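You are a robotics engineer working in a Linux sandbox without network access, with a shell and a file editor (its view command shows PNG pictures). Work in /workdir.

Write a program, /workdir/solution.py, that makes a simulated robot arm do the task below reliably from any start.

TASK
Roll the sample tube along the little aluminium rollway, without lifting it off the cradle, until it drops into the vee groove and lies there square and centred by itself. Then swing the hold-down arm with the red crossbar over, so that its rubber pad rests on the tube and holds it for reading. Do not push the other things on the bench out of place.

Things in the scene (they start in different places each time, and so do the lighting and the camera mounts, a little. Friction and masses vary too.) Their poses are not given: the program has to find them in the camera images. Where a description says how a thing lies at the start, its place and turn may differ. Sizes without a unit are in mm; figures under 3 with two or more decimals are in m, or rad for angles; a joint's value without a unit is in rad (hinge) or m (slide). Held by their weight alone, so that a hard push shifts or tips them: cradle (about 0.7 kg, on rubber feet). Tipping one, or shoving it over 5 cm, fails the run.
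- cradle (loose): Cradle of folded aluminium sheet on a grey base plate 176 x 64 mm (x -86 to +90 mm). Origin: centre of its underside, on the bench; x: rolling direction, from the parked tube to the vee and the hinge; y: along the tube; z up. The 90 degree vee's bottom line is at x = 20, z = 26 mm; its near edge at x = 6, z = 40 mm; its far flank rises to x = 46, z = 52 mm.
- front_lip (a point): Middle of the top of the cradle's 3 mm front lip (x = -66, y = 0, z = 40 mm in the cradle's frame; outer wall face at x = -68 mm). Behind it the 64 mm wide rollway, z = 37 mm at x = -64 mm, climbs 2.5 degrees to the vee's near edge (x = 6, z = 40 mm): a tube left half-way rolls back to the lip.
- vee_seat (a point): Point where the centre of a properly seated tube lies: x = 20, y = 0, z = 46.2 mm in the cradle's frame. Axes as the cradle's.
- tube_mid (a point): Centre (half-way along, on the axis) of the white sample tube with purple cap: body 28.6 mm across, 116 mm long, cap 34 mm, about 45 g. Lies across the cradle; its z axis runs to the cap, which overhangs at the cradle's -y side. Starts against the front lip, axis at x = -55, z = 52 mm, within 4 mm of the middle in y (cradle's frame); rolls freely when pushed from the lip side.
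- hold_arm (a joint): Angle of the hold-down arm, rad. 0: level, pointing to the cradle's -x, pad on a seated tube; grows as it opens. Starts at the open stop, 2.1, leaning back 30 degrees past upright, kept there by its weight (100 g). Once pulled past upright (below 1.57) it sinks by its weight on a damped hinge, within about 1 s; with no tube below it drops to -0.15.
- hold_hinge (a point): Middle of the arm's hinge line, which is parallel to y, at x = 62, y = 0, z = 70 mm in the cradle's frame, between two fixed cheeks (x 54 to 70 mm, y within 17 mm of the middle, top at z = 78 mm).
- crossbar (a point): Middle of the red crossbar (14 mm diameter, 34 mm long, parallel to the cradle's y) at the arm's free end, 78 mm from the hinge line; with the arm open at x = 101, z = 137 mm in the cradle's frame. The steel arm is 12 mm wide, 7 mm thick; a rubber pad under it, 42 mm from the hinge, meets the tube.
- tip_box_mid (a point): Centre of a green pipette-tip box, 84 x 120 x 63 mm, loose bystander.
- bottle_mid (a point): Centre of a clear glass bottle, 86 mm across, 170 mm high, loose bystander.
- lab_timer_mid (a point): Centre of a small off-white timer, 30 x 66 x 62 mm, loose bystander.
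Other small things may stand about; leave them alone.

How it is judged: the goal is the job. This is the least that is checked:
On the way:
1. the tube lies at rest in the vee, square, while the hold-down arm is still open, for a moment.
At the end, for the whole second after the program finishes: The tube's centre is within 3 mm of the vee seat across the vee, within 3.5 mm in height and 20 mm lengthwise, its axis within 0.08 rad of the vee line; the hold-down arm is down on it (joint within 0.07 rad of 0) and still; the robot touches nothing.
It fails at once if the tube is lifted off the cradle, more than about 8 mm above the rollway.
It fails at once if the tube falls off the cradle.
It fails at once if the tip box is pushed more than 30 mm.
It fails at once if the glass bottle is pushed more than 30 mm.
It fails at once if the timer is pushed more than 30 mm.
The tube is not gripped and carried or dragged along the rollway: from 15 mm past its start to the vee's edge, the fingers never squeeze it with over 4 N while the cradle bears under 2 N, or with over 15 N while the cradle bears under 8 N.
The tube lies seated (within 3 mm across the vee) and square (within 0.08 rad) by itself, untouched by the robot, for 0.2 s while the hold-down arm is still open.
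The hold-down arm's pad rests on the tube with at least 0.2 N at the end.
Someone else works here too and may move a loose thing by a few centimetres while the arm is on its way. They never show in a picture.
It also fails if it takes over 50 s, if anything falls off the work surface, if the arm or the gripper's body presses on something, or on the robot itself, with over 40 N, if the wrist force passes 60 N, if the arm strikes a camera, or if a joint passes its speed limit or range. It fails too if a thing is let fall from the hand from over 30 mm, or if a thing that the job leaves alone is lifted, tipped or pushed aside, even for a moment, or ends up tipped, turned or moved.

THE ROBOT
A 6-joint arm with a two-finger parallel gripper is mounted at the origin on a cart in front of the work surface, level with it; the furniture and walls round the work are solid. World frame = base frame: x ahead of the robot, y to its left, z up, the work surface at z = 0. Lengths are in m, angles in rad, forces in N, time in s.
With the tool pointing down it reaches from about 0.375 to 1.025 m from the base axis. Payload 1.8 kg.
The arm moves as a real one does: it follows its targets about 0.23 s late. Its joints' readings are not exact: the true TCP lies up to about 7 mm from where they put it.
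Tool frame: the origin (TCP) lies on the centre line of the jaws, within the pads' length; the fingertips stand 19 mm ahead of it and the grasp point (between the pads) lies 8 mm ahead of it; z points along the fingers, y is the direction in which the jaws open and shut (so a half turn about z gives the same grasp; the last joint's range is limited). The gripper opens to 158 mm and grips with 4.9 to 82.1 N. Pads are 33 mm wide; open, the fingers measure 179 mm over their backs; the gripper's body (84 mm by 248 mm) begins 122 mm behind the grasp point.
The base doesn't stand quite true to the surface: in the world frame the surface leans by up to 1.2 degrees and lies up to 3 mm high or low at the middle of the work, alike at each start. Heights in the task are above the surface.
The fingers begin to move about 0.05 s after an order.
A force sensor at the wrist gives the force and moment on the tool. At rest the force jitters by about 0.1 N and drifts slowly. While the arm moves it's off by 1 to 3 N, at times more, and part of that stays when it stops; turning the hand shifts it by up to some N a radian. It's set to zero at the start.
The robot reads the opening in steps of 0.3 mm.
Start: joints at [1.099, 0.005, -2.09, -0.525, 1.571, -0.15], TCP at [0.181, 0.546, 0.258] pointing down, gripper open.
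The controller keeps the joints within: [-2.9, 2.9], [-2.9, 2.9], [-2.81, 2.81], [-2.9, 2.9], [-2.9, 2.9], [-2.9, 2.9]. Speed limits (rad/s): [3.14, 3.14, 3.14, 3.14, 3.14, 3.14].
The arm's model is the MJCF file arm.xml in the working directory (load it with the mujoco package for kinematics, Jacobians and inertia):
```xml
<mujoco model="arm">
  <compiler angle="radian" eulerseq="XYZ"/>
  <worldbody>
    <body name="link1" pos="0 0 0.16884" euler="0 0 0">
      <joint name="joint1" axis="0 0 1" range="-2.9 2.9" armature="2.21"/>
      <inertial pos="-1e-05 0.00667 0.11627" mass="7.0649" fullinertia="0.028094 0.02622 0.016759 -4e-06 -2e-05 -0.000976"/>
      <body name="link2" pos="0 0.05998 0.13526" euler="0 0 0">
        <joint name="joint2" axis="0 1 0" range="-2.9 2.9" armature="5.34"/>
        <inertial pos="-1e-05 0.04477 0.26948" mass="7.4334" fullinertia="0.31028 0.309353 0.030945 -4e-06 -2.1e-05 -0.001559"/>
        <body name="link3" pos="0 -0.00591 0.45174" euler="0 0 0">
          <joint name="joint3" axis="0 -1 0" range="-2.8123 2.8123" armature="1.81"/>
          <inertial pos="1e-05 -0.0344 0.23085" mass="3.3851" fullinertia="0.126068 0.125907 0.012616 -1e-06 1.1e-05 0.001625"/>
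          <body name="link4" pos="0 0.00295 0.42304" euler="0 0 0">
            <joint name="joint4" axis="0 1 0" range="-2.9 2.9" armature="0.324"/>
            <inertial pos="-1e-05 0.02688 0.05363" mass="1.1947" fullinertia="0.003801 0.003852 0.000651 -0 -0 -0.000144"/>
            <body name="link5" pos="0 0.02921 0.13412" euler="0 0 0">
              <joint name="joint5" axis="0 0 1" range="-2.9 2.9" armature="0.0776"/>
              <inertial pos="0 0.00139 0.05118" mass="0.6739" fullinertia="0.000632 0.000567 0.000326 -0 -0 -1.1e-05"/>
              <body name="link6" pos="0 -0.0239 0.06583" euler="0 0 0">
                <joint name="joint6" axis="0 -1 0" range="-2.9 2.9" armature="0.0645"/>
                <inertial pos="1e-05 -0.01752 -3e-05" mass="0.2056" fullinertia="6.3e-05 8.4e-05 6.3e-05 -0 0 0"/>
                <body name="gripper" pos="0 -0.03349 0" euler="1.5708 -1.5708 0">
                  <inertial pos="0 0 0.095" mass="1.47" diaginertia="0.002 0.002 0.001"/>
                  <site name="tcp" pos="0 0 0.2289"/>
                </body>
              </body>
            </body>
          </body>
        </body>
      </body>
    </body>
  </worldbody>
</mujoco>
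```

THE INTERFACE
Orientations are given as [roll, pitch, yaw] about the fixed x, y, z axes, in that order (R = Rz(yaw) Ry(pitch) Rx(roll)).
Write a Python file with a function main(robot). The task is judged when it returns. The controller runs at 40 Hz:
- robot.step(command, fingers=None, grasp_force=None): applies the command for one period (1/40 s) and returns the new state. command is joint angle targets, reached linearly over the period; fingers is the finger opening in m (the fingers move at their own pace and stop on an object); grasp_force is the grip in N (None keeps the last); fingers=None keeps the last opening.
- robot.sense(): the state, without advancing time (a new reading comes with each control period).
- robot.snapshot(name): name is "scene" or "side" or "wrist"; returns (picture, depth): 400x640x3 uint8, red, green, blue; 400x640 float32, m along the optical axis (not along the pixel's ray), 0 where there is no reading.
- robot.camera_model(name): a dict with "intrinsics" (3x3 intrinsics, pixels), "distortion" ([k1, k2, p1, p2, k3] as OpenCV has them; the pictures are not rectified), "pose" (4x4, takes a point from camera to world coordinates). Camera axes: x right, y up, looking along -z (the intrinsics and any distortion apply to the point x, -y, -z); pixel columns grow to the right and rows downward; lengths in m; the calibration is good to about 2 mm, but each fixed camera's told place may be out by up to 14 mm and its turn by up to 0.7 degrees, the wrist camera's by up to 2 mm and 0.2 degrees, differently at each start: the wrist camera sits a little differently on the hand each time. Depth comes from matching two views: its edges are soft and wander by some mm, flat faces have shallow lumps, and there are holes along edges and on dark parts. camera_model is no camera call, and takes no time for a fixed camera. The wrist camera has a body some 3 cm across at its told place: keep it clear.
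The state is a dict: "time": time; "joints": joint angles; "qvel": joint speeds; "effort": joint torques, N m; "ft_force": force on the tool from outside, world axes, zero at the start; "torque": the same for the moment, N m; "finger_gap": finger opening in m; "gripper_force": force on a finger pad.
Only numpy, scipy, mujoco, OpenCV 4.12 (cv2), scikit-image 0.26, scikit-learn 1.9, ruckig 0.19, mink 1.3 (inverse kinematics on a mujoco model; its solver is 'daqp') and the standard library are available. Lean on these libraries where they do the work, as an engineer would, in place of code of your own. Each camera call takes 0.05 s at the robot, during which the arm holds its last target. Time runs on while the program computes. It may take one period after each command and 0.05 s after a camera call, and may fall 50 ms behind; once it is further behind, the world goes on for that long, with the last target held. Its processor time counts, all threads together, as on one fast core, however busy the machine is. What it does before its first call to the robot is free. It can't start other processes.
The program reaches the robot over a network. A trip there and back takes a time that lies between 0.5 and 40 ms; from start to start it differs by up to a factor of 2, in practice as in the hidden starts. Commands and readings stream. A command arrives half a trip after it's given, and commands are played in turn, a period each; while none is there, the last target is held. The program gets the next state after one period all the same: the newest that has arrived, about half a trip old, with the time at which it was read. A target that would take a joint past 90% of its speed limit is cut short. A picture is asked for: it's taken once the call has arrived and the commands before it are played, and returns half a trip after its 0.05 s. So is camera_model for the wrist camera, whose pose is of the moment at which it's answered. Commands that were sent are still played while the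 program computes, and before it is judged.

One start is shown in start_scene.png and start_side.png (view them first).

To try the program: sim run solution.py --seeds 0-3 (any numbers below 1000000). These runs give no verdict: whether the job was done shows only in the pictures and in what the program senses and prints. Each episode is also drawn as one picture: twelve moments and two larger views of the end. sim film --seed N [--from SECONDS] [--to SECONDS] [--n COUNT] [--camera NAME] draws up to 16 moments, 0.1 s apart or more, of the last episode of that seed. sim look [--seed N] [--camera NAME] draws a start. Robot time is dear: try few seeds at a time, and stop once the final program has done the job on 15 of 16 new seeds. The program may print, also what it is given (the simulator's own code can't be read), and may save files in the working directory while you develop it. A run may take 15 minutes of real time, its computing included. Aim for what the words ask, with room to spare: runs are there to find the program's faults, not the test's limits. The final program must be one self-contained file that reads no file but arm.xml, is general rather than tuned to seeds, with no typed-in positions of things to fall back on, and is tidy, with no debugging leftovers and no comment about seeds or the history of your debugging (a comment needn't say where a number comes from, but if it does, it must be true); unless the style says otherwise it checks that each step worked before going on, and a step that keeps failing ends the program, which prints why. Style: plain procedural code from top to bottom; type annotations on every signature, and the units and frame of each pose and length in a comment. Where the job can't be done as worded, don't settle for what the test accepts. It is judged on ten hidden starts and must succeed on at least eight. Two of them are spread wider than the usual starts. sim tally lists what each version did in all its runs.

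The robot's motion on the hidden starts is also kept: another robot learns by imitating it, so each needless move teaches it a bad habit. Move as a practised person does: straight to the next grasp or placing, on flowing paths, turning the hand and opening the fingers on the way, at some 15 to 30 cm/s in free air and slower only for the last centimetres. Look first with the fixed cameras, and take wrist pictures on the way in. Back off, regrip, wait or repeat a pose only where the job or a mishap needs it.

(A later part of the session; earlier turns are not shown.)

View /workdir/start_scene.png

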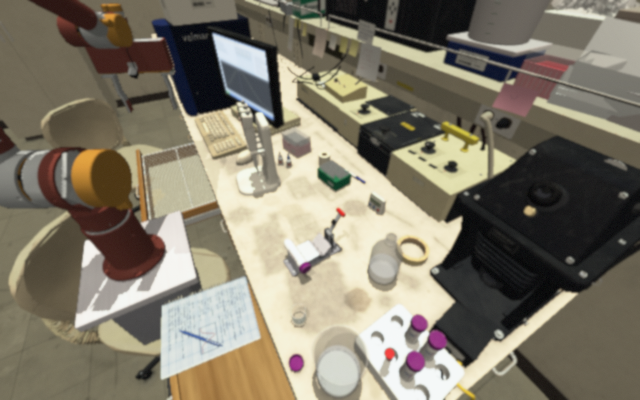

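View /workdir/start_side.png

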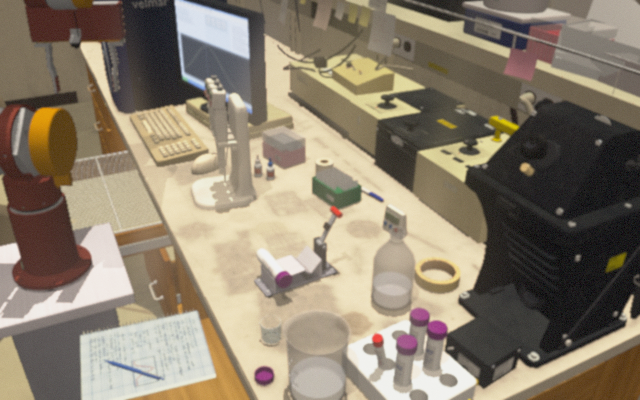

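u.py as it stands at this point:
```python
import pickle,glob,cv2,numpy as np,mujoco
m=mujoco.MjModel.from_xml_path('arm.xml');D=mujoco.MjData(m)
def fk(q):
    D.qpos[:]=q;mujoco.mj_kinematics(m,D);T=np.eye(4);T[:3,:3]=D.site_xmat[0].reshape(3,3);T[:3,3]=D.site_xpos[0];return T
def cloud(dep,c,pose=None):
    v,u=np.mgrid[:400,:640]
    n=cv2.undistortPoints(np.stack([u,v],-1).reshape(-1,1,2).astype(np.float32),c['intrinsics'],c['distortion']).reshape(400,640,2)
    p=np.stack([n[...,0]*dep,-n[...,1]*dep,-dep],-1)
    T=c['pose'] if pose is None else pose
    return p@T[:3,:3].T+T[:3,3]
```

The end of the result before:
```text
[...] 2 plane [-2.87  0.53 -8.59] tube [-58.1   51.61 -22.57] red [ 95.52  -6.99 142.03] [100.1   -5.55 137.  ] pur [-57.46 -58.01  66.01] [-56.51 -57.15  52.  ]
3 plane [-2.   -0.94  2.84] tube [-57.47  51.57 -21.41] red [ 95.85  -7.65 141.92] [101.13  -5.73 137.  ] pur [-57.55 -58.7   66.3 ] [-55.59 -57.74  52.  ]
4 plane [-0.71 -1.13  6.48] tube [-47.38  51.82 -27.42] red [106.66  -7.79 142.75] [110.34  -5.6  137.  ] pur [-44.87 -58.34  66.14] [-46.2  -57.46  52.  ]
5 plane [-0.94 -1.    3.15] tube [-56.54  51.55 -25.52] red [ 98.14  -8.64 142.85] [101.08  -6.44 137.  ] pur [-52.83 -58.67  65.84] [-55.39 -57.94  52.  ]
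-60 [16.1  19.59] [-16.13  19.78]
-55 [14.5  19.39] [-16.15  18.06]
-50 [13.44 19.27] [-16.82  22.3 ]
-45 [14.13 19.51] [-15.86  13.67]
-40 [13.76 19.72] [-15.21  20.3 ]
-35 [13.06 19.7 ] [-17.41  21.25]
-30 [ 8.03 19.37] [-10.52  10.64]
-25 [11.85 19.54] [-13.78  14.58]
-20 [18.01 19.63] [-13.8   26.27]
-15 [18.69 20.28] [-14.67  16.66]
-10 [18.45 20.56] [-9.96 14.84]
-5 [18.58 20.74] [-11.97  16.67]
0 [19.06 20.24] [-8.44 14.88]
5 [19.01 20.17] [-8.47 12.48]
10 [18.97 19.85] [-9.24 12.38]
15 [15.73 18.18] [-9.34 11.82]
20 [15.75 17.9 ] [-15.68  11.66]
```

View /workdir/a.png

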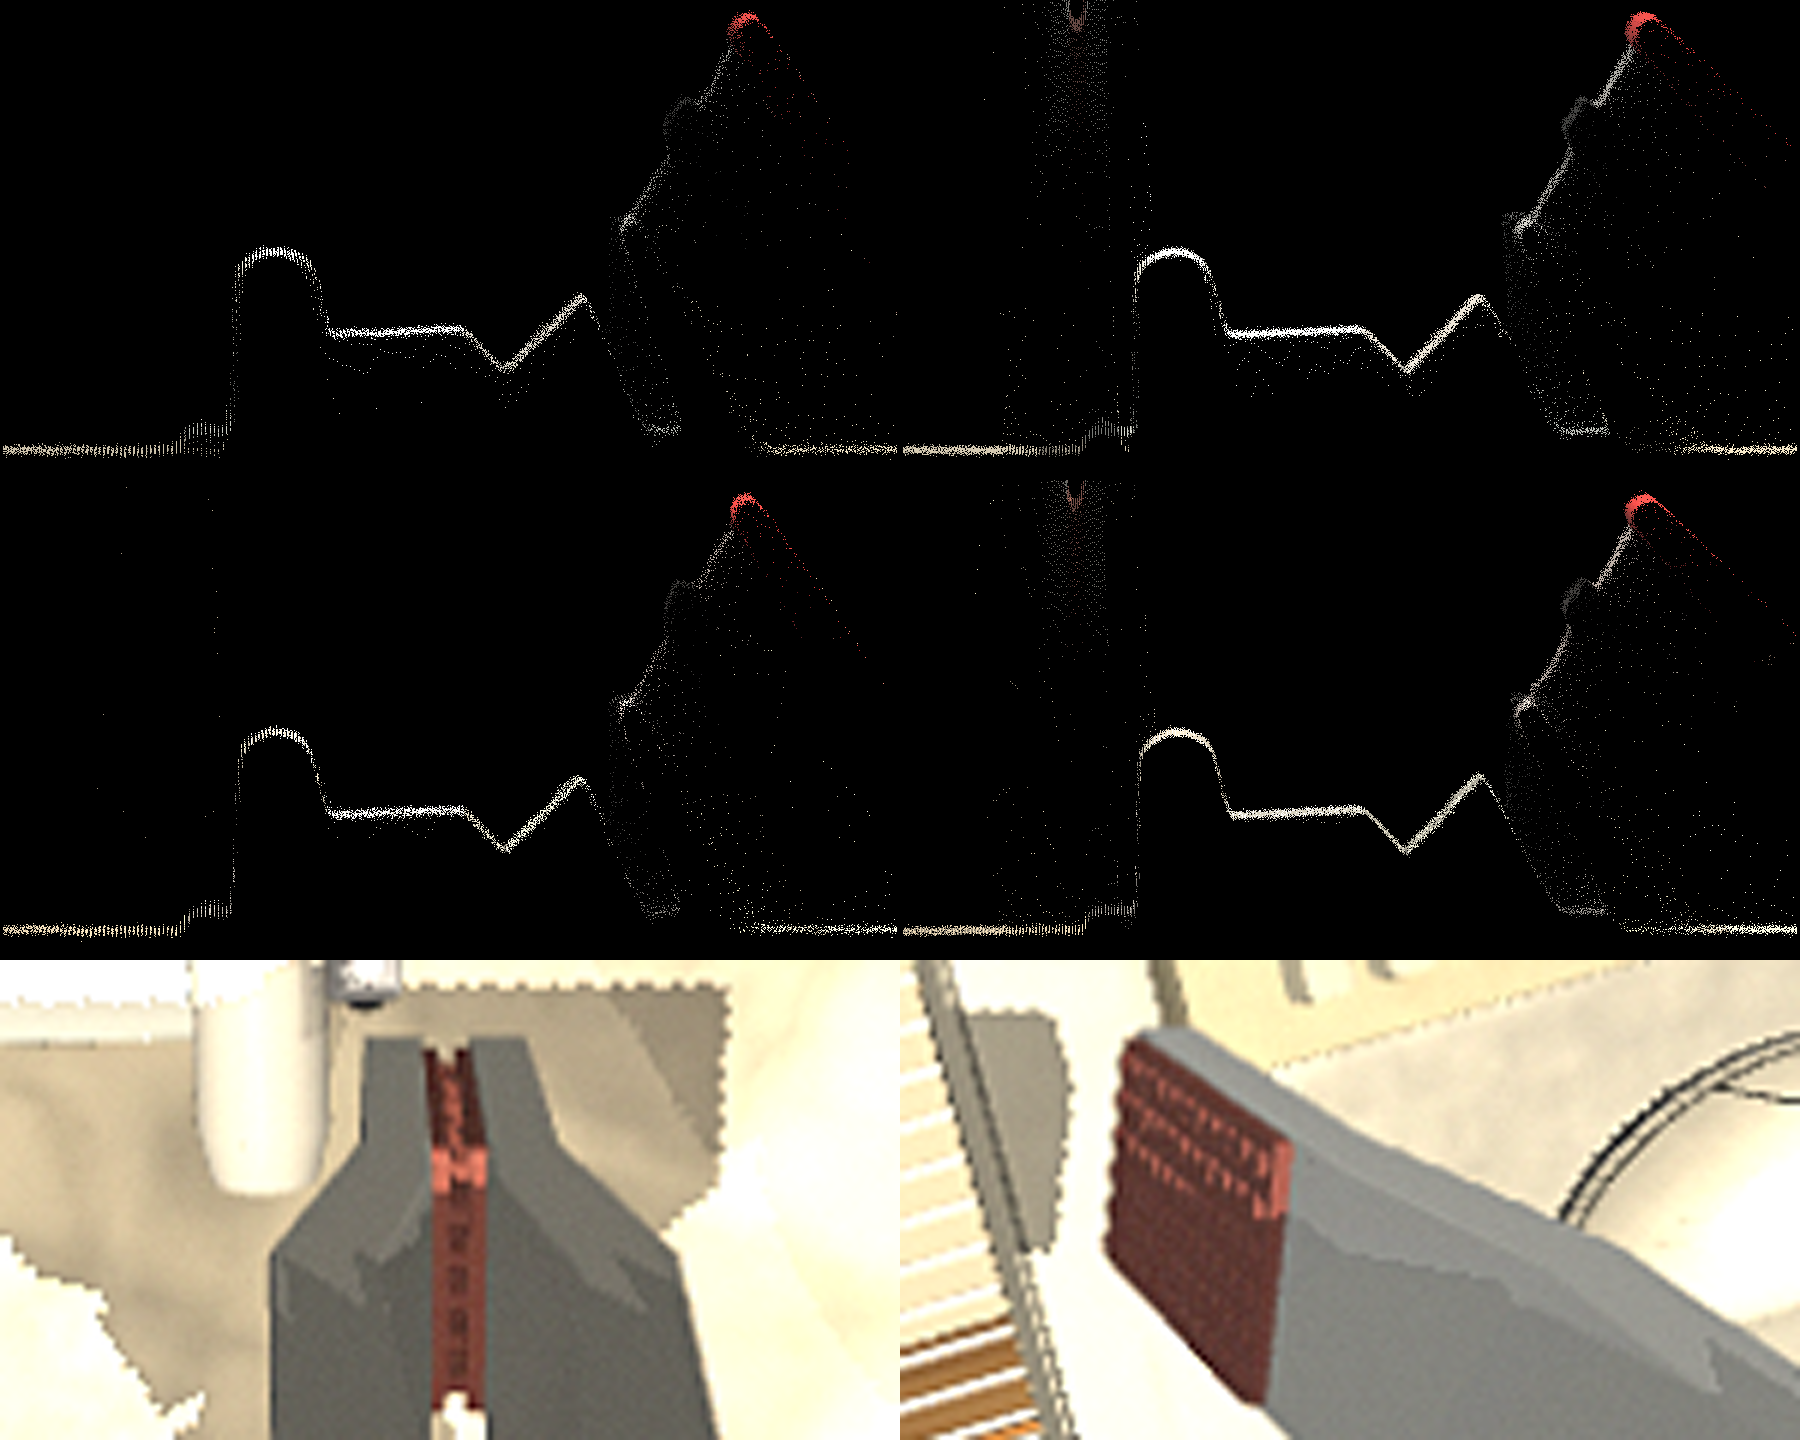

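```bash
cd /workdir; cat > v.py <<'E'
from u import *
from scipy.interpolate import CubicHermiteSpline as H
from scipy.spatial.transform import Rotation as Rot
np.set_printoptions(precision=2,suppress=True,linewidth=220)
for f in sorted(glob.glob('d/probe_*')):
    d=pickle.load(open(f,'rb'));R=Rot.from_euler('z',d['yaw']).as_matrix()
    S={s['time']:s for _,s in d['log']}
    for p in d['pics']:
        for s in p[2:]:S[s['time']]=s
    ts=sorted(S);sp=H(ts,[S[t]['joints'] for t in ts],[S[t]['qvel'] for t in ts])
    C=np.linalg.inv(fk(d['pics'][1][4]['joints']))@d['pics'][1][1]['pose']
    def feat(k,T):
        (im,dep),c=d['pics'][k][:2];P=(cloud(dep,c,T)-d['org'])@R*1000;h=cv2.cvtColor(im,cv2.COLOR_RGB2HSV).astype(int)
        red=((h[...,0]<8)|(h[...,0]>172))&(h[...,1]>150)&(h[...,2]>60)&(dep>0)&(P[...,2]>110)&(P[...,0]>60)
        return np.r_[np.median(P[red],0),np.median(P[(dep>0)&(abs(P[...,0]+20)<10)&(abs(P[...,1])<15)&(P[...,2]<70)][:,2])]
    for k in(0,2,4):
        a,b=d['pics'][k][2:4];ref=feat(k+1,d['pics'][k+1][1]['pose']);print(k,'a',round(a['time']-b['time'],3))
        for dt in(-.12,-.1,-.075,-.05,-.025,0):print('   ',dt,feat(k,fk(sp(b['time']+dt))@C)-ref)
E
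python v.py
```

```text
0 a -0.083
    -0.12 [-0.89  7.38  3.34  3.  ]
    -0.1 [-0.66  4.55  2.38  2.01]
    -0.075 [-0.3   1.27  1.29  0.87]
    -0.05 [-0.1  -1.74  0.3  -0.17]
    -0.025 [ 0.27 -4.44 -0.63 -1.2 ]
    0 [ 0.49 -6.82 -1.56 -2.16]
2 a -0.083
    -0.12 [ 0.99 -0.07 13.49 13.03]
    -0.1 [ 0.85 -0.03  9.17  8.77]
    -0.075 [0.65 0.06 3.93 3.6 ]
    -0.05 [ 0.45  0.16 -1.05 -1.29]
    -0.025 [ 0.2   0.28 -5.69 -5.84]
    0 [ -0.07   0.43  -9.93 -10.  ]
4 a -0.083
    -0.12 [-10.67  -0.58  -3.8   -3.29]
    -0.1 [-7.37 -0.6  -2.54 -2.15]
    -0.075 [-3.35 -0.64 -1.01 -0.78]
    -0.05 [ 0.46 -0.68  0.47  0.54]
    -0.025 [ 4.   -0.7   1.84  1.73]
    0 [ 7.21 -0.69  3.07  2.76]
0 a -0.075
    -0.12 [-0.65 12.19  4.23  3.65]
    -0.1 [-0.58  8.5   3.22  2.67]
    -0.075 [-0.46  4.14  2.08  1.53]
    -0.05 [-0.2   0.07  1.11  0.52]
    -0.025 [ 0.06 -3.71  0.26 -0.41]
    0 [ 0.26 -7.12 -0.48 -1.25]
2 a -0.075
    -0.12 [ 0.53 -0.66 15.42 15.01]
    -0.1 [ 0.43 -0.61 11.05 10.68]
    -0.075 [ 0.28 -0.45  5.7   5.37]
    -0.05 [ 0.16 -0.24  0.56  0.3 ]
    -0.025 [ 0.04  0.02 -4.26 -4.46]
    0 [-0.11  0.27 -8.68 -8.82]
4 a -0.075
    -0.12 [-11.97   0.29  -4.34  -3.83]
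    -0.1 [-8.62  0.3  -3.09 -2.69]
    -0.075 [-4.55  0.35 -1.58 -1.34]
    -0.05 [-0.63  0.42 -0.1   0.08]
    -0.025 [3.05 0.61 1.25 1.38]
    0 [6.43 0.78 2.5  2.53]
```

```bash
cd /workdir; cat > solution.py <<'E'
"""Roll the sample tube into the cradle's vee, then swing the hold-down arm onto it.

The hand points down with its jaws along the rolling direction. The back of the shut
fingers rolls the tube up the rollway. The jaws then open, and the far finger draws the
crossbar past upright, from where the arm sinks onto the tube by its own weight.

Lengths are in m, angles in rad, times in s, forces in N. Poses are 4x4 matrices. Frames:
  world   the robot's base frame
  bench   the world frame, shifted and tilted onto the bench as one picture shows it
  cradle  origin under its centre, x towards the vee and hinge, y along the tube, z up
  tip     the tool frame, moved forward to the end of the fingers
"""
import itertools
from dataclasses import dataclass
from typing import Any, Optional

import cv2
import mink
import mujoco
import numpy as np
import ruckig
from scipy.interpolate import BSpline, CubicHermiteSpline
from scipy.optimize import least_squares
from scipy.spatial.transform import Rotation, Slerp

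# Robot.
PERIOD = 0.025                  # s, one control step
EXPOSURE_AGE = 0.052            # s from a picture's exposure to the state that follows it
TIP_AHEAD = 0.019               # m, fingertips ahead of the TCP, tool frame
FINGER_THICKNESS = 0.0105       # m, from a pad to the back of its finger
LEAST_REACH = 0.385             # m, kept between tip and base axis in transit
HAND_BOXES = np.array([         # m, tip frame: centre and half sizes
    [[0.0, 0.0, -0.066], [0.017, 0.025, 0.067]],        # shut fingers
    [[0.0, 0.0, -0.181], [0.042, 0.124, 0.048]],        # gripper body
    [[0.076, -0.007, -0.229], [0.02, 0.02, 0.02]],      # wrist camera
    [[0.0, 0.0, -0.28], [0.06, 0.06, 0.05]],            # wrist
])
# Attitude of the hand in the cradle frame: down, jaws along x, camera on the cap's side.
HAND_ATTITUDE = Rotation.from_euler("xyz", [np.pi, 0.0, -np.pi / 2]).as_matrix()

# Cradle and tube: m, cradle frame.
TUBE_RADIUS = 0.0143
CAP_Y = -0.050                  # middle of the cap
PARKED = np.array([-0.055, 0.0, 0.052])     # tube centre against the front lip
SEAT = np.array([0.020, 0.0, 0.0462])       # tube centre in the vee
ROLLWAY_X = (-0.064, 0.006)     # the rollway's two ends ...
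ROLLWAY_Z = (0.037, 0.040)      # ... and its height there
HINGE = np.array([0.062, 0.0, 0.070])
ARM_LENGTH = 0.078              # hinge line to crossbar
BAR_RADIUS = 0.007
ARM_OPEN = 2.1                  # rad, hold-down arm at its open stop

# Strokes: positions of the tip, m, cradle frame.
HIGH_LOOK = np.array([-0.075, 0.0, 0.175])
LOW_LOOK = np.array([-0.088, 0.0, 0.095])
ROLL_START = np.array([-0.092, 0.0, 0.046])     # behind the tube, between lip and tube axis
ROLL_END = np.array([-0.0115, 0.0, 0.0475])     # past the tipping point, short of a seated tube
SEAT_LOOK = np.array([0.0, 0.0, 0.145])
HOOK_GAP = 0.10                 # m, jaw opening that leaves the arm room to sink
HOOK_DEPTH = 0.011              # m, fingertip below the crossbar's axis
ARM_RELEASE = 1.2               # rad, hold-down arm well past upright

FREE_SPEED = 0.30               # m/s
NEAR_SPEED = 0.16               # m/s, over the cradle
ROLL_SPEED = 0.055              # m/s
HOOK_SPEED = 0.10               # m/s
BUMP_FORCE = 10.0               # N of change that stops a stroke
TRIES = 3

cv2.setNumThreads(1)
KINEMATICS = mink.Configuration(mujoco.MjModel.from_xml_path("arm.xml"))
TCP_TASK = mink.FrameTask("tcp", "site", position_cost=1.0, orientation_cost=1.0)


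class StepFailed(Exception):
    """A step cannot be completed; the message says why."""


@dataclass
class Command:
    """What the arm was last told."""
    joints: np.ndarray          # rad
    speed: float = 0.0          # m/s of the tip along its path


@dataclass
class Camera:
    name: str
    rays: np.ndarray            # per pixel, camera frame, scaled to 1 m of depth
    mount: np.ndarray           # camera pose: in the world if fixed, else in the tip frame


@dataclass
class View:
    """One picture with its depth, levelled on the bench."""
    hsv: np.ndarray
    points: np.ndarray          # m, per pixel, bench frame
    valid: np.ndarray           # pixels with a depth reading that are not on the hand
    eye: np.ndarray             # m, camera position, bench frame
    bench: np.ndarray           # bench pose in the world


@dataclass
class Sighting:
    """The cradle and its tube, as seen by the wrist camera."""
    cradle: np.ndarray          # cradle pose in the world
    tube: np.ndarray            # m, tube axis at y = 0, cradle frame
    skew: float                 # rad between the tube axis and the vee line


# ---------------------------------------------------------------- geometry and kinematics

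def make_pose(rotation: np.ndarray, position: np.ndarray) -> np.ndarray:
    pose = np.eye(4)
    pose[:3, :3], pose[:3, 3] = rotation, position
    return pose


def transform(pose: np.ndarray, points: np.ndarray) -> np.ndarray:
    """Points (m) given in the pose's own frame, expressed in its parent frame."""
    return np.asarray(points) @ pose[:3, :3].T + pose[:3, 3]


def tip_pose(joints: np.ndarray) -> np.ndarray:
    """World pose of the tip."""
    KINEMATICS.update(joints)
    tcp = KINEMATICS.get_transform_frame_to_world("tcp", "site").as_matrix()
    return make_pose(tcp[:3, :3], transform(tcp, [0.0, 0.0, TIP_AHEAD]))


def solve_joints(tip: np.ndarray, guess: np.ndarray) -> np.ndarray:
    """Joint angles near the guess for a world pose of the tip."""
    tcp = make_pose(tip[:3, :3], transform(tip, [0.0, 0.0, -TIP_AHEAD]))
    TCP_TASK.set_target(mink.SE3.from_matrix(tcp))
    KINEMATICS.update(guess)
    for _ in range(2):
        change = mink.solve_ik(KINEMATICS, [TCP_TASK], 1.0, "daqp", damping=1e-6)
        KINEMATICS.integrate_inplace(change, 1.0)
    return KINEMATICS.q.copy()


def crossbar_at(angle: float) -> np.ndarray:
    """Middle of the crossbar (m, cradle frame) at an angle of the hold-down arm."""
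    return HINGE + ARM_LENGTH * np.array([-np.cos(angle), 0.0, np.sin(angle)])


# ---------------------------------------------------------------- seeing

def load_camera(robot: Any, name: str) -> Camera:
    """Read a camera's calibration; the arm must be at rest."""
    model = robot.camera_model(name)
    rows, columns = np.mgrid[:400, :640].astype(np.float32)
    pixels = np.dstack([columns, rows]).reshape(-1, 1, 2)
    flat = cv2.undistortPoints(pixels, model["intrinsics"], model["distortion"]).reshape(400, 640, 2)
    rays = np.dstack([flat[..., 0], -flat[..., 1], -np.ones_like(rows)])
    mount = model["pose"]
    if name == "wrist":
        mount = np.linalg.inv(tip_pose(robot.sense()["joints"])) @ mount
    return Camera(name, rays, mount)


def fit_bench(points: np.ndarray) -> np.ndarray:
    """World pose of the bench frame, from a picture's points (m, world)."""
    near = points[(np.abs(points[:, 2]) < 0.04) & (points[:, 0] > 0.8 * LEAST_REACH)
                  & (np.linalg.norm(points, axis=1) < 1.0)]
    if len(near) < 50:
        raise StepFailed("the bench is not in the picture")
    middle = np.median(near, axis=0)
    design = np.column_stack([near[:, :2] - middle[:2], np.ones(len(near))])
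    slope_x, slope_y, height = least_squares(
        lambda plane: design @ plane - near[:, 2], [0.0, 0.0, middle[2]],
        jac=lambda plane: design.copy(), loss="cauchy", f_scale=0.002, ftol=1e-4).x
    tilt = Rotation.from_rotvec([slope_y, -slope_x, 0.0]).as_matrix()
    pivot = np.array([middle[0], middle[1], 0.0])
    return make_pose(tilt, pivot + [0.0, 0.0, height] - tilt @ pivot)


def take_view(robot: Any, camera: Camera) -> View:
    """Take a picture; the arm may be moving."""
    before = robot.sense()
    picture, depth = robot.snapshot(camera.name)
    after = robot.sense()
    local = camera.rays * depth[..., None]      # m, camera frame
    valid = depth > 0
    pose = camera.mount                         # camera pose in the world
    if camera.name == "wrist":
        track = CubicHermiteSpline(*([before[key], after[key]] for key in ("time", "joints", "qvel")))
        pose = tip_pose(track(after["time"] - EXPOSURE_AGE)) @ camera.mount
        on_hand = cv2.transform(local, camera.mount[:3])    # m, tip frame
        valid &= ~((np.abs(on_hand[..., 0]) < 0.03) & (on_hand[..., 2] < 0.01)
                   & (np.abs(np.abs(on_hand[..., 1]) - after["finger_gap"] / 2) < 0.025))
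    bench = fit_bench(transform(pose, local[::8, ::8][valid[::8, ::8]]))
    levelled = np.linalg.inv(bench) @ pose
    return View(cv2.cvtColor(picture, cv2.COLOR_RGB2HSV), cv2.transform(local, levelled[:3]),
                valid, levelled[:3, 3], bench)


def red_pixels(view: View) -> np.ndarray:
    low = cv2.inRange(view.hsv, (0, 135, 45), (7, 255, 255))
    high = cv2.inRange(view.hsv, (173, 135, 45), (180, 255, 255))
    return (low | high) > 0


def purple_pixels(view: View) -> np.ndarray:
    return cv2.inRange(view.hsv, (135, 75, 25), (170, 255, 255)) > 0


def find_blobs(view: View, colour: np.ndarray, height: float, least_pixels: int) -> list[np.ndarray]:
    """Centres (m, bench frame) of the whole blobs of a colour that lie at about this height."""
    _, labels, stats, _ = cv2.connectedComponentsWithStats(colour.astype(np.uint8))
    centres = []
    for label, (left, top, width, tall, area) in enumerate(stats):
        if label == 0 or area < least_pixels or left == 0 or left + width == colour.shape[1]:
            continue
        window = np.s_[top:top + tall, left:left + width]
        points = view.points[window][(labels[window] == label) & view.valid[window]]
        if len(points) < area / 3 or abs(np.median(points[:, 2]) - height - 0.005) > 0.025:
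            continue
        # Depth is poor on small things, so the lines of sight are cut at the known height.
        sights = points - view.eye
        centres.append(view.eye + np.mean(sights * (height - view.eye[2]) / sights[:, 2:], axis=0))
    return centres


def cradle_from_marks(bar: np.ndarray, mark: np.ndarray, mark_y: float) -> np.ndarray:
    """Cradle pose from the open crossbar and a second point whose y in the cradle is known.

    The points (m) and the result are in the bench frame.
    """
    across, along = (bar - mark)[1], (bar - mark)[0]
    yaw = np.arctan2(across, along) + np.arcsin(mark_y / np.hypot(across, along))
    turn = Rotation.from_euler("z", yaw).as_matrix()
    return make_pose(turn, bar - turn @ crossbar_at(ARM_OPEN))


def locate_roughly(views: list[View]) -> Optional[np.ndarray]:
    """World pose of the cradle from the fixed cameras, by its crossbar and the parked tube's cap."""
    open_bar = crossbar_at(ARM_OPEN)
    spacing = np.hypot(open_bar[0] - PARKED[0], CAP_Y)
    bars = [bar for view in views for bar in find_blobs(view, red_pixels(view), open_bar[2], 10)]
    caps = [cap for view in views for cap in find_blobs(view, purple_pixels(view), PARKED[2], 12)]
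    pairs = np.array(list(itertools.product(bars, caps))).reshape(-1, 2, 3)
    misfit = np.abs(np.linalg.norm(pairs[:, 0, :2] - pairs[:, 1, :2], axis=1) - spacing)
    if not np.any(misfit < 0.03):
        return None
    agree = np.linalg.norm(pairs - pairs[np.argmin(misfit)], axis=2).max(axis=1) < 0.035
    bar, cap = pairs[agree].mean(axis=0)
    return cradle_from_marks(bar, cap, CAP_Y)


def cradle_points(view: View, cradle: np.ndarray, pixels: np.ndarray) -> np.ndarray:
    """The chosen pixels' points (m) in the cradle frame; the cradle's pose is in the bench frame."""
    local = cv2.transform(view.points, np.linalg.inv(cradle)[:3])
    return local[pixels & view.valid & (np.abs(local[..., 0]) < 0.13)
                 & (np.abs(local[..., 1]) < 0.05) & (local[..., 2] > 0.03)]


def fit_tube(points: np.ndarray, near_x: float) -> Optional[tuple[np.ndarray, float]]:
    """The tube's axis at y = 0 and its skew, from points (m, cradle frame) on its upper side."""
    x, y, z = points.T
    beside_arm = (np.abs(y) > 0.012) & (np.abs(y) < 0.036)
    x, y, z = points[beside_arm & (np.abs(x - near_x) < 0.018) & (z > 0.053) & (z < 0.075)].T
    if len(x) < 100:
        return None
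    fit = least_squares(lambda axis: np.hypot(x - axis[0] - axis[2] * y, z - axis[1]) - TUBE_RADIUS,
                        [np.median(x), np.percentile(z, 90) - TUBE_RADIUS, 0.0],
                        loss="cauchy", f_scale=0.0007, ftol=1e-4)
    return np.array([fit.x[0], 0.0, fit.x[1]]), float(fit.x[2])


def locate_closely(view: View, expected: np.ndarray) -> Optional[Sighting]:
    """Measure the open cradle and its tube in a wrist picture, near an expected world pose."""
    open_bar = crossbar_at(ARM_OPEN)
    expected_bar = transform(np.linalg.inv(view.bench) @ expected, open_bar)
    pairs = [(bar, cap) for bar, cap in itertools.product(
                 find_blobs(view, red_pixels(view), open_bar[2], 100),
                 find_blobs(view, purple_pixels(view), PARKED[2], 100))
             if 0.08 < np.linalg.norm((bar - cap)[:2]) < 0.185
             and np.linalg.norm(bar - expected_bar) < 0.12]
    if not pairs:
        return None
    bar, cap = min(pairs, key=lambda pair: np.linalg.norm(pair[0] - expected_bar))
    cradle = cradle_from_marks(bar, cap, CAP_Y)
    points = cradle_points(view, cradle, view.valid)

    # The cap may lie some mm off; the middle of the rollway gives the true heading.
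    x, y, z = points.T
    on_rollway = (x > -0.034) & (x < -0.002) & (np.abs(z - np.interp(x, ROLLWAY_X, ROLLWAY_Z)) < 0.002)
    if on_rollway.sum() < 200:
        return None
    sides = np.percentile(y[on_rollway], [2, 98])
    middle = transform(cradle, [np.mean(x[on_rollway]), np.mean(sides), 0.0])
    refined = cradle_from_marks(bar, middle, 0.0)
    to_refined = np.linalg.inv(refined)
    tube = fit_tube(transform(to_refined @ cradle, points), transform(to_refined, cap)[0])
    return None if tube is None else Sighting(view.bench @ refined, *tube)


def is_seated(tube: np.ndarray, skew: float) -> bool:
    """Whether a tube axis (m, cradle frame) lies square in the vee."""
    return bool(np.all(np.abs(tube - SEAT) < 0.003) and abs(skew) < 0.07)


def arm_angle(view: View, cradle: np.ndarray) -> Optional[float]:
    """Angle of the hold-down arm, from its crossbar; the cradle's pose is in the world."""
    points = cradle_points(view, np.linalg.inv(view.bench) @ cradle, red_pixels(view)) - HINGE
    points = points[np.abs(np.hypot(points[:, 0], points[:, 2]) - ARM_LENGTH) < 0.02]
    if len(points) < 40:
        return None
    axis_height = np.percentile(points[:, 2], 85) - BAR_RADIUS
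    return float(np.arctan2(axis_height, -np.median(points[:, 0])))


def find_obstacles(views: list[View], tip: np.ndarray) -> np.ndarray:
    """Tall things (m, world) in the fixed cameras' views, less the arm, whose tip is at tip."""
    cell = 0.015    # m
    points = np.vstack([view.points[view.valid & (view.points[..., 2] > 0.1)] for view in views])
    points = points[(points[:, 2] < 0.75) & (np.linalg.norm(points[:, :2], axis=1) < 0.9)]
    share = np.clip(points[:, :2] @ tip[:2] / (tip[:2] @ tip[:2]), -0.6, 1.0)
    points = points[np.linalg.norm(points[:, :2] - share[:, None] * tip[:2], axis=1) > 0.2]
    edges = np.arange(-0.9, 0.91, cell)
    counts, _ = np.histogramdd(points, bins=[edges] * 3)
    return edges[np.argwhere(counts >= 3)] + cell / 2


# ---------------------------------------------------------------- moving

def smooth_path(corners: np.ndarray, samples: int) -> tuple[np.ndarray, np.ndarray]:
    """Points (m) of a curve that rounds a polyline's corners, and the distance (m) to each."""
    degree = min(2, len(corners) - 1)
    knots = np.r_[np.zeros(degree), np.linspace(0, 1, len(corners) - degree + 1), np.ones(degree)]
    points = BSpline(knots, corners, degree)(np.linspace(0, 1, samples))
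    return points, np.r_[0.0, np.cumsum(np.linalg.norm(np.diff(points, axis=0), axis=1))]


def turn_on_the_way(start: np.ndarray, end: np.ndarray, progress: np.ndarray) -> np.ndarray:
    """Rotation matrices that ease from start to end as progress goes from 0 to 1."""
    share = np.clip(progress, 0.0, 1.0)
    slerp = Slerp([0.0, 1.0], Rotation.from_matrix([start, end]))
    return slerp(np.clip(share ** 2 * (3 - 2 * share), 0.0, 1.0)).as_matrix()


def speed_profile(length: float, start: float, top: float, end: float) -> np.ndarray:
    """Distance (m) covered after each period on a path, given its speeds (m/s)."""
    request = ruckig.InputParameter(1)
    request.current_position, request.current_velocity = [0.0], [start]
    request.target_position, request.target_velocity = [length], [end]
    request.max_velocity, request.max_acceleration, request.max_jerk = [top], [0.8], [8.0]
    trajectory = ruckig.Trajectory(1)
    ruckig.Ruckig(1).calculate(request, trajectory)
    steps = max(1, round(trajectory.duration / PERIOD))
    times = np.linspace(0.0, trajectory.duration, steps + 1)[1:]
    return np.array([trajectory.at_time(time)[0][0] for time in times])


def glide(robot: Any, command: Command, cradle: np.ndarray, corners: list[np.ndarray],
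          top_speed: float, end_speed: float, gap: Optional[float] = None) -> bool:
    """Move the tip round the corners (m, cradle frame) to the last one; False after a bump.

    The hand turns to its working attitude on the way. The cradle's pose is in the world.
    """
    start = tip_pose(command.joints)
    path, distance = smooth_path(np.vstack([start[:3, 3], transform(cradle, corners)]), 200)
    covered = speed_profile(distance[-1], command.speed, top_speed, end_speed)
    positions = np.column_stack([np.interp(covered, distance, axis) for axis in path.T])
    attitudes = turn_on_the_way(start[:3, :3], cradle[:3, :3] @ HAND_ATTITUDE, covered / distance[-1])
    resting_force = robot.sense()["ft_force"]
    for attitude, position in zip(attitudes, positions):
        command.joints = solve_joints(make_pose(attitude, position), command.joints)
        state = robot.step(command.joints, fingers=gap)
        resting_force = resting_force + 0.02 * (state["ft_force"] - resting_force)  # follows drift
        if np.linalg.norm(state["ft_force"] - resting_force) > BUMP_FORCE:
            command.joints, command.speed = state["joints"], 0.0
            print("Bumped into something; backing off.")
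            return False
    command.speed = end_speed
    return True


def hold(robot: Any, command: Command, seconds: float) -> None:
    command.speed = 0.0
    for _ in range(round(seconds / PERIOD)):
        robot.step(command.joints)


def back_off(robot: Any, command: Command, cradle: np.ndarray) -> None:
    """After a mishap, rise straight up and return to the high look with shut fingers."""
    here = transform(np.linalg.inv(cradle), tip_pose(command.joints)[:3, 3])  # m, cradle frame
    command.speed = 0.0
    above = np.array([here[0], here[1], max(here[2], HIGH_LOOK[2]) + 0.02])
    if not (glide(robot, command, cradle, [above], NEAR_SPEED, 0.0)
            and glide(robot, command, cradle, [HIGH_LOOK + [0.0, 0.0, 0.02]], NEAR_SPEED, 0.0, gap=0.0)):
        raise StepFailed("the hand is blocked above the cradle")


def transit_cost(corners: np.ndarray, start: np.ndarray, end: np.ndarray, obstacles: np.ndarray) -> float:
    """Length of a path (m, world; start and end attitudes) plus penalties for its tight spots."""
    path, distance = smooth_path(corners, 30)
    cost = distance[-1] + 5.0 * np.sum(np.maximum(0.0, LEAST_REACH - np.linalg.norm(path[:, :2], axis=1)))
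    for position, attitude in zip(path, turn_on_the_way(start, end, distance / distance[-1])):
        offsets = obstacles - position
        nearby = offsets[(offsets[:, 0] ** 2 + offsets[:, 1] ** 2 < 0.2 ** 2) & (offsets[:, 2] > -0.06)]
        outside = np.abs((nearby @ attitude)[:, None] - HAND_BOXES[:, 0]) - HAND_BOXES[:, 1]
        clearance = np.linalg.norm(np.maximum(outside, 0.0), axis=2).min(initial=1.0)
        cost += 10.0 * max(0.0, 0.05 - clearance)
    return float(cost)


def plan_transit(start: np.ndarray, cradle: np.ndarray, obstacles: np.ndarray) -> list[np.ndarray]:
    """Corners (m, cradle frame) of the shortest clear arc from the tip's pose to the high look.

    The tip's pose, the cradle's pose and the obstacles are in the world.
    """
    goal = transform(cradle, HIGH_LOOK)
    nearby = obstacles[np.linalg.norm(obstacles[:, :2] - (start[:2, 3] + goal[:2]) / 2, axis=1) < 0.65]
    candidates = []
    for rise, reach, drop in itertools.product((0.02, 0.08, 0.14, 0.2), (0.42, 0.48), (0.08, 0.16, 0.24)):
        first = 0.6 * start[:3, 3] + 0.4 * goal
        first = np.r_[first[:2] * reach / np.linalg.norm(first[:2]), start[2, 3] + rise]
        second = goal + 0.12 * (first - goal)
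        second[2] = goal[2] + drop
        candidates.append(np.array([start[:3, 3], first, second, goal]))
    attitude = cradle[:3, :3] @ HAND_ATTITUDE
    best = min(candidates, key=lambda corners: transit_cost(corners, start[:3, :3], attitude, nearby))
    return list(transform(np.linalg.inv(cradle), best[1:]))


# ---------------------------------------------------------------- the job

def survey(robot: Any) -> tuple[np.ndarray, np.ndarray]:
    """World pose of the cradle, and the obstacles (m, world), from the fixed cameras."""
    cameras = [load_camera(robot, name) for name in ("scene", "side")]
    for _ in range(TRIES):
        views = [take_view(robot, camera) for camera in cameras]
        cradle = locate_roughly(views)
        if cradle is not None:
            return cradle, find_obstacles(views, tip_pose(robot.sense()["joints"])[:3, 3])
    raise StepFailed("the fixed cameras do not show the crossbar and the tube's cap")


def look(robot: Any, command: Command, wrist: Camera, cradle: np.ndarray) -> Sighting:
    """Measure the cradle in passing, or else from higher up; cradle is its last world pose."""
    for attempt in range(TRIES):
        if attempt > 0:
            back_off(robot, command, cradle)
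        sighting = locate_closely(take_view(robot, wrist), cradle)
        if sighting is not None:
            return sighting
    raise StepFailed("the wrist camera does not show the open cradle with its tube")


def roll_stroke(robot: Any, command: Command, cradle: np.ndarray) -> bool:
    """Come down behind the tube, roll it over the vee's edge and rise, opening the fingers."""
    behind = [ROLL_START + [0.0, 0.0, 0.025], ROLL_START, ROLL_START + [0.010, 0.0, 0.0]]
    clear_of_tube = ROLL_END + [0.0, 0.0, 0.055]
    return (glide(robot, command, cradle, behind, 0.10, ROLL_SPEED, gap=0.0)
            and glide(robot, command, cradle, [ROLL_END], ROLL_SPEED, 0.0)
            and glide(robot, command, cradle, [clear_of_tube], NEAR_SPEED, NEAR_SPEED)
            and glide(robot, command, cradle, [clear_of_tube + [0.0, 0.0, 0.02], SEAT_LOOK],
                      NEAR_SPEED, 0.10, gap=HOOK_GAP))


def seat_tube(robot: Any, command: Command, wrist: Camera, cradle: np.ndarray) -> np.ndarray:
    """From the high look, roll the tube into the vee. Takes and returns the cradle's world pose."""
    cradle = look(robot, command, wrist, cradle).cradle
    for _ in range(TRIES):
        moved = glide(robot, command, cradle, [LOW_LOOK + [0.0, 0.0, 0.04], LOW_LOOK], NEAR_SPEED, 0.08, gap=0.0)
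        if moved:
            cradle = look(robot, command, wrist, cradle).cradle
        if not (moved and roll_stroke(robot, command, cradle)):
            back_off(robot, command, cradle)
        sighting = look(robot, command, wrist, cradle)
        if sighting.tube[0] > ROLLWAY_X[1] and not is_seated(sighting.tube, sighting.skew):
            hold(robot, command, 0.6)       # it may still be rocking in the vee
            sighting = look(robot, command, wrist, cradle)
        cradle = sighting.cradle
        if is_seated(sighting.tube, sighting.skew):
            return cradle
        print(f"Tube not seated: x {sighting.tube[0]:.4f} m, z {sighting.tube[2]:.4f} m, "
              f"skew {sighting.skew:.3f} rad.")
    raise StepFailed("the tube does not come to rest square in the vee")


def hook_stroke(robot: Any, command: Command, cradle: np.ndarray) -> bool:
    """Reach over the crossbar with the far finger, draw it past upright and lift clear."""
    # Tip positions (m, cradle frame) that put the far pad against the back of the crossbar.
    arc = [crossbar_at(angle) + [BAR_RADIUS - HOOK_GAP / 2, 0.0, -HOOK_DEPTH]
           for angle in np.linspace(ARM_OPEN, ARM_RELEASE, 5)]
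    over = HOOK_DEPTH + BAR_RADIUS + 0.022      # m above the arc's start
    reach_over = [arc[0] + [-0.045, 0.0, over], arc[0] + [0.016, 0.0, over],
                  arc[0] + [0.016, 0.0, 0.005], arc[0] + [0.012, 0.0, -0.002]]
    lift = [arc[-1] + [-0.006, 0.0, 0.0], arc[-1] + [-0.008, 0.0, 0.04]]
    return (glide(robot, command, cradle, reach_over, NEAR_SPEED, 0.04, gap=HOOK_GAP)
            and glide(robot, command, cradle, arc + lift, HOOK_SPEED, 0.0))


def wait_for_arm(robot: Any, command: Command, wrist: Camera, cradle: np.ndarray) -> Optional[View]:
    """Watch the hold-down arm sink; returns a view of it at rest, or None if it stays open."""
    previous = np.inf
    for _ in range(12):
        hold(robot, command, 0.2)
        view = take_view(robot, wrist)
        angle = arm_angle(view, cradle)
        if angle is None:
            continue
        if angle > np.pi / 2:
            return None
        if angle < 0.3 and abs(angle - previous) < 0.02:
            if abs(angle) > 0.07:
                raise StepFailed(f"the hold-down arm rests at {angle:.2f} rad, not on the tube")
            return view
        previous = angle
    return None


def close_arm(robot: Any, command: Command, wrist: Camera, cradle: np.ndarray) -> None:
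    """Swing the hold-down arm onto the seated tube; the cradle's pose is in the world."""
    for _ in range(TRIES):
        view = wait_for_arm(robot, command, wrist, cradle) if hook_stroke(robot, command, cradle) else None
        if view is not None:
            tube = fit_tube(cradle_points(view, np.linalg.inv(view.bench) @ cradle, view.valid), SEAT[0])
            if tube is None or not is_seated(*tube):
                raise StepFailed("the arm is down, but the tube is no longer seen seated")
            return
        print("The hold-down arm is not down.")
        back_off(robot, command, cradle)
        cradle = look(robot, command, wrist, cradle).cradle
    raise StepFailed("the hold-down arm does not swing over")


def main(robot: Any) -> None:
    try:
        wrist = load_camera(robot, "wrist")
        cradle, obstacles = survey(robot)
        command = Command(robot.sense()["joints"])
        transit = plan_transit(tip_pose(command.joints), cradle, obstacles)
        if not glide(robot, command, cradle, transit, FREE_SPEED, NEAR_SPEED, gap=0.0):
            hold(robot, command, 0.3)
            raise StepFailed("the way to the cradle is blocked")
        cradle = seat_tube(robot, command, wrist, cradle)
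        close_arm(robot, command, wrist, cradle)
        print("Done: the tube is seated and the hold-down arm rests on it.")
    except StepFailed as reason:
        print(f"Stopped: {reason}.")
E
cat > off.py <<'E'
import pickle,glob,time,numpy as np,solution as S
np.set_printoptions(precision=3,suppress=True,linewidth=200)
class R:
    def __init__(s,d):s.d=d
    def camera_model(s,n):return s.d[n][1]
    def snapshot(s,n):return s.d[n][0]
    def sense(s):return s.d['s']
for f in sorted(glob.glob('d/cap_*')):
    r=R(pickle.load(open(f,'rb')));t=time.process_time();c,o=S.survey(r);t1=time.process_time()
    st=S.tip_pose(r.sense()['joints']);p=S.plan_transit(st,c,o);t2=time.process_time()
    cs=np.vstack([st[:3,3],S.transform(c,p)]);pa,di=S.smooth_path(cs,30)
    print(c[:2,3],round(np.arctan2(c[1,0],c[0,0]),2),len(o),cs[1:3].ravel(),'len %.2f cost %.2f top %.2f'%(di[-1],S.transit_cost(cs,st[:3,:3],c[:3,:3]@S.HAND_ATTITUDE,o),pa[:,2].max()),round(t1-t,2),round(t2-t1,2))
w=S.load_camera(r,'wrist')
class W:
    def __init__(s,p):s.p=p;s.k=2
    def snapshot(s,n):s.k=3;return s.p[0]
    def sense(s):return s.p[s.k]
for f in sorted(glob.glob('d/probe_*')):
    d=pickle.load(open(f,'rb'));e=S.make_pose(S.Rotation.from_euler('z',d['yaw']).as_matrix(),d['org'])
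    for p in d['pics']:
        t=time.process_time();s=S.locate_closely(S.take_view(W(p),w),e);t=time.process_time()-t
        print(s and (s.cradle[:3,3]*1000,round(np.arctan2(s.cradle[1,0],s.cradle[0,0]),3),s.tube*1000,round(s.skew,3)),round(t,3))
E
OMP_NUM_THREADS=1 python off.py
```

```text
[ 0.494 -0.172] 0.08 1808 [ 0.353  0.326  0.374  0.412 -0.117  0.335] len 0.87 cost 0.87 top 0.36 0.1 0.03
[ 0.48  -0.303] 0.09 1693 [ 0.384  0.288  0.434  0.403 -0.238  0.255] len 0.98 cost 0.98 top 0.37 0.08 0.03
[ 0.491 -0.154] 0.39 1500 [ 0.354  0.324  0.374  0.414 -0.121  0.335] len 0.87 cost 0.87 top 0.36 0.07 0.03
[ 0.455 -0.263] 0.07 1987 [ 0.367  0.309  0.374  0.379 -0.198  0.255] len 0.91 cost 1.12 top 0.33 0.07 0.03
[ 0.587 -0.116] 0.17 1739 [ 0.316  0.277  0.434  0.49  -0.08   0.335] len 0.88 cost 0.88 top 0.39 0.09 0.03
[ 0.563 -0.301] 0.28 1686 [ 0.352  0.228  0.434  0.474 -0.256  0.255] len 1.00 cost 1.00 top 0.37 0.07 0.03
[ 0.563 -0.222] -0.1 1710 [ 0.329  0.261  0.434  0.469 -0.158  0.255] len 0.90 cost 0.90 top 0.37 0.07 0.03
[ 0.539 -0.073] -0.25 1792 [ 0.292  0.302  0.314  0.445 -0.012  0.415] len 0.80 cost 0.80 top 0.37 0.07 0.03
(array([ 499.393, -178.805,    4.613]), np.float64(0.102), array([-56.345,   0.   ,  52.036]), 0.008) 0.013
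(array([ 499.154, -178.534,    4.784]), np.float64(0.11), array([-56.312,   0.   ,  52.039]), 0.009) 0.01
(array([ 499.382, -178.517,    3.158]), np.float64(0.103), array([-56.959,   0.   ,  51.769]), -0.004) 0.011
(array([ 499.432, -178.919,    4.2  ]), np.float64(0.104), array([-57.058,   0.   ,  51.772]), -0.002) 0.011
(array([ 500.291, -179.108,    4.371]), np.float64(0.107), array([-56.465,   0.   ,  51.937]), 0.011) 0.012
(array([ 499.658, -181.699,    3.83 ]), np.float64(0.138), array([-56.648,   0.   ,  51.941]), 0.039) 0.012
(array([ 566.007, -309.018,    4.018]), np.float64(0.304), array([-55.886,   0.   ,  51.353]), -0.005) 0.013
(array([ 566.208, -309.546,    3.812]), np.float64(0.311), array([-55.912,   0.   ,  51.537]), 0.025) 0.01
(array([ 565.751, -308.723,    3.68 ]), np.float64(0.297), array([-55.697,   0.   ,  51.491]), -0.002) 0.012
(array([ 566.619, -308.502,    3.081]), np.float64(0.303), array([-56.53 ,   0.   ,  51.579]), 0.007) 0.011
(array([ 566.165, -309.082,    3.098]), np.float64(0.307), array([-55.547,   0.   ,  51.632]), 0.015) 0.011
(array([ 568.76 , -315.691,    3.202]), np.float64(0.375), array([-56.001,   0.   ,  51.71 ]), 0.064) 0.012
```

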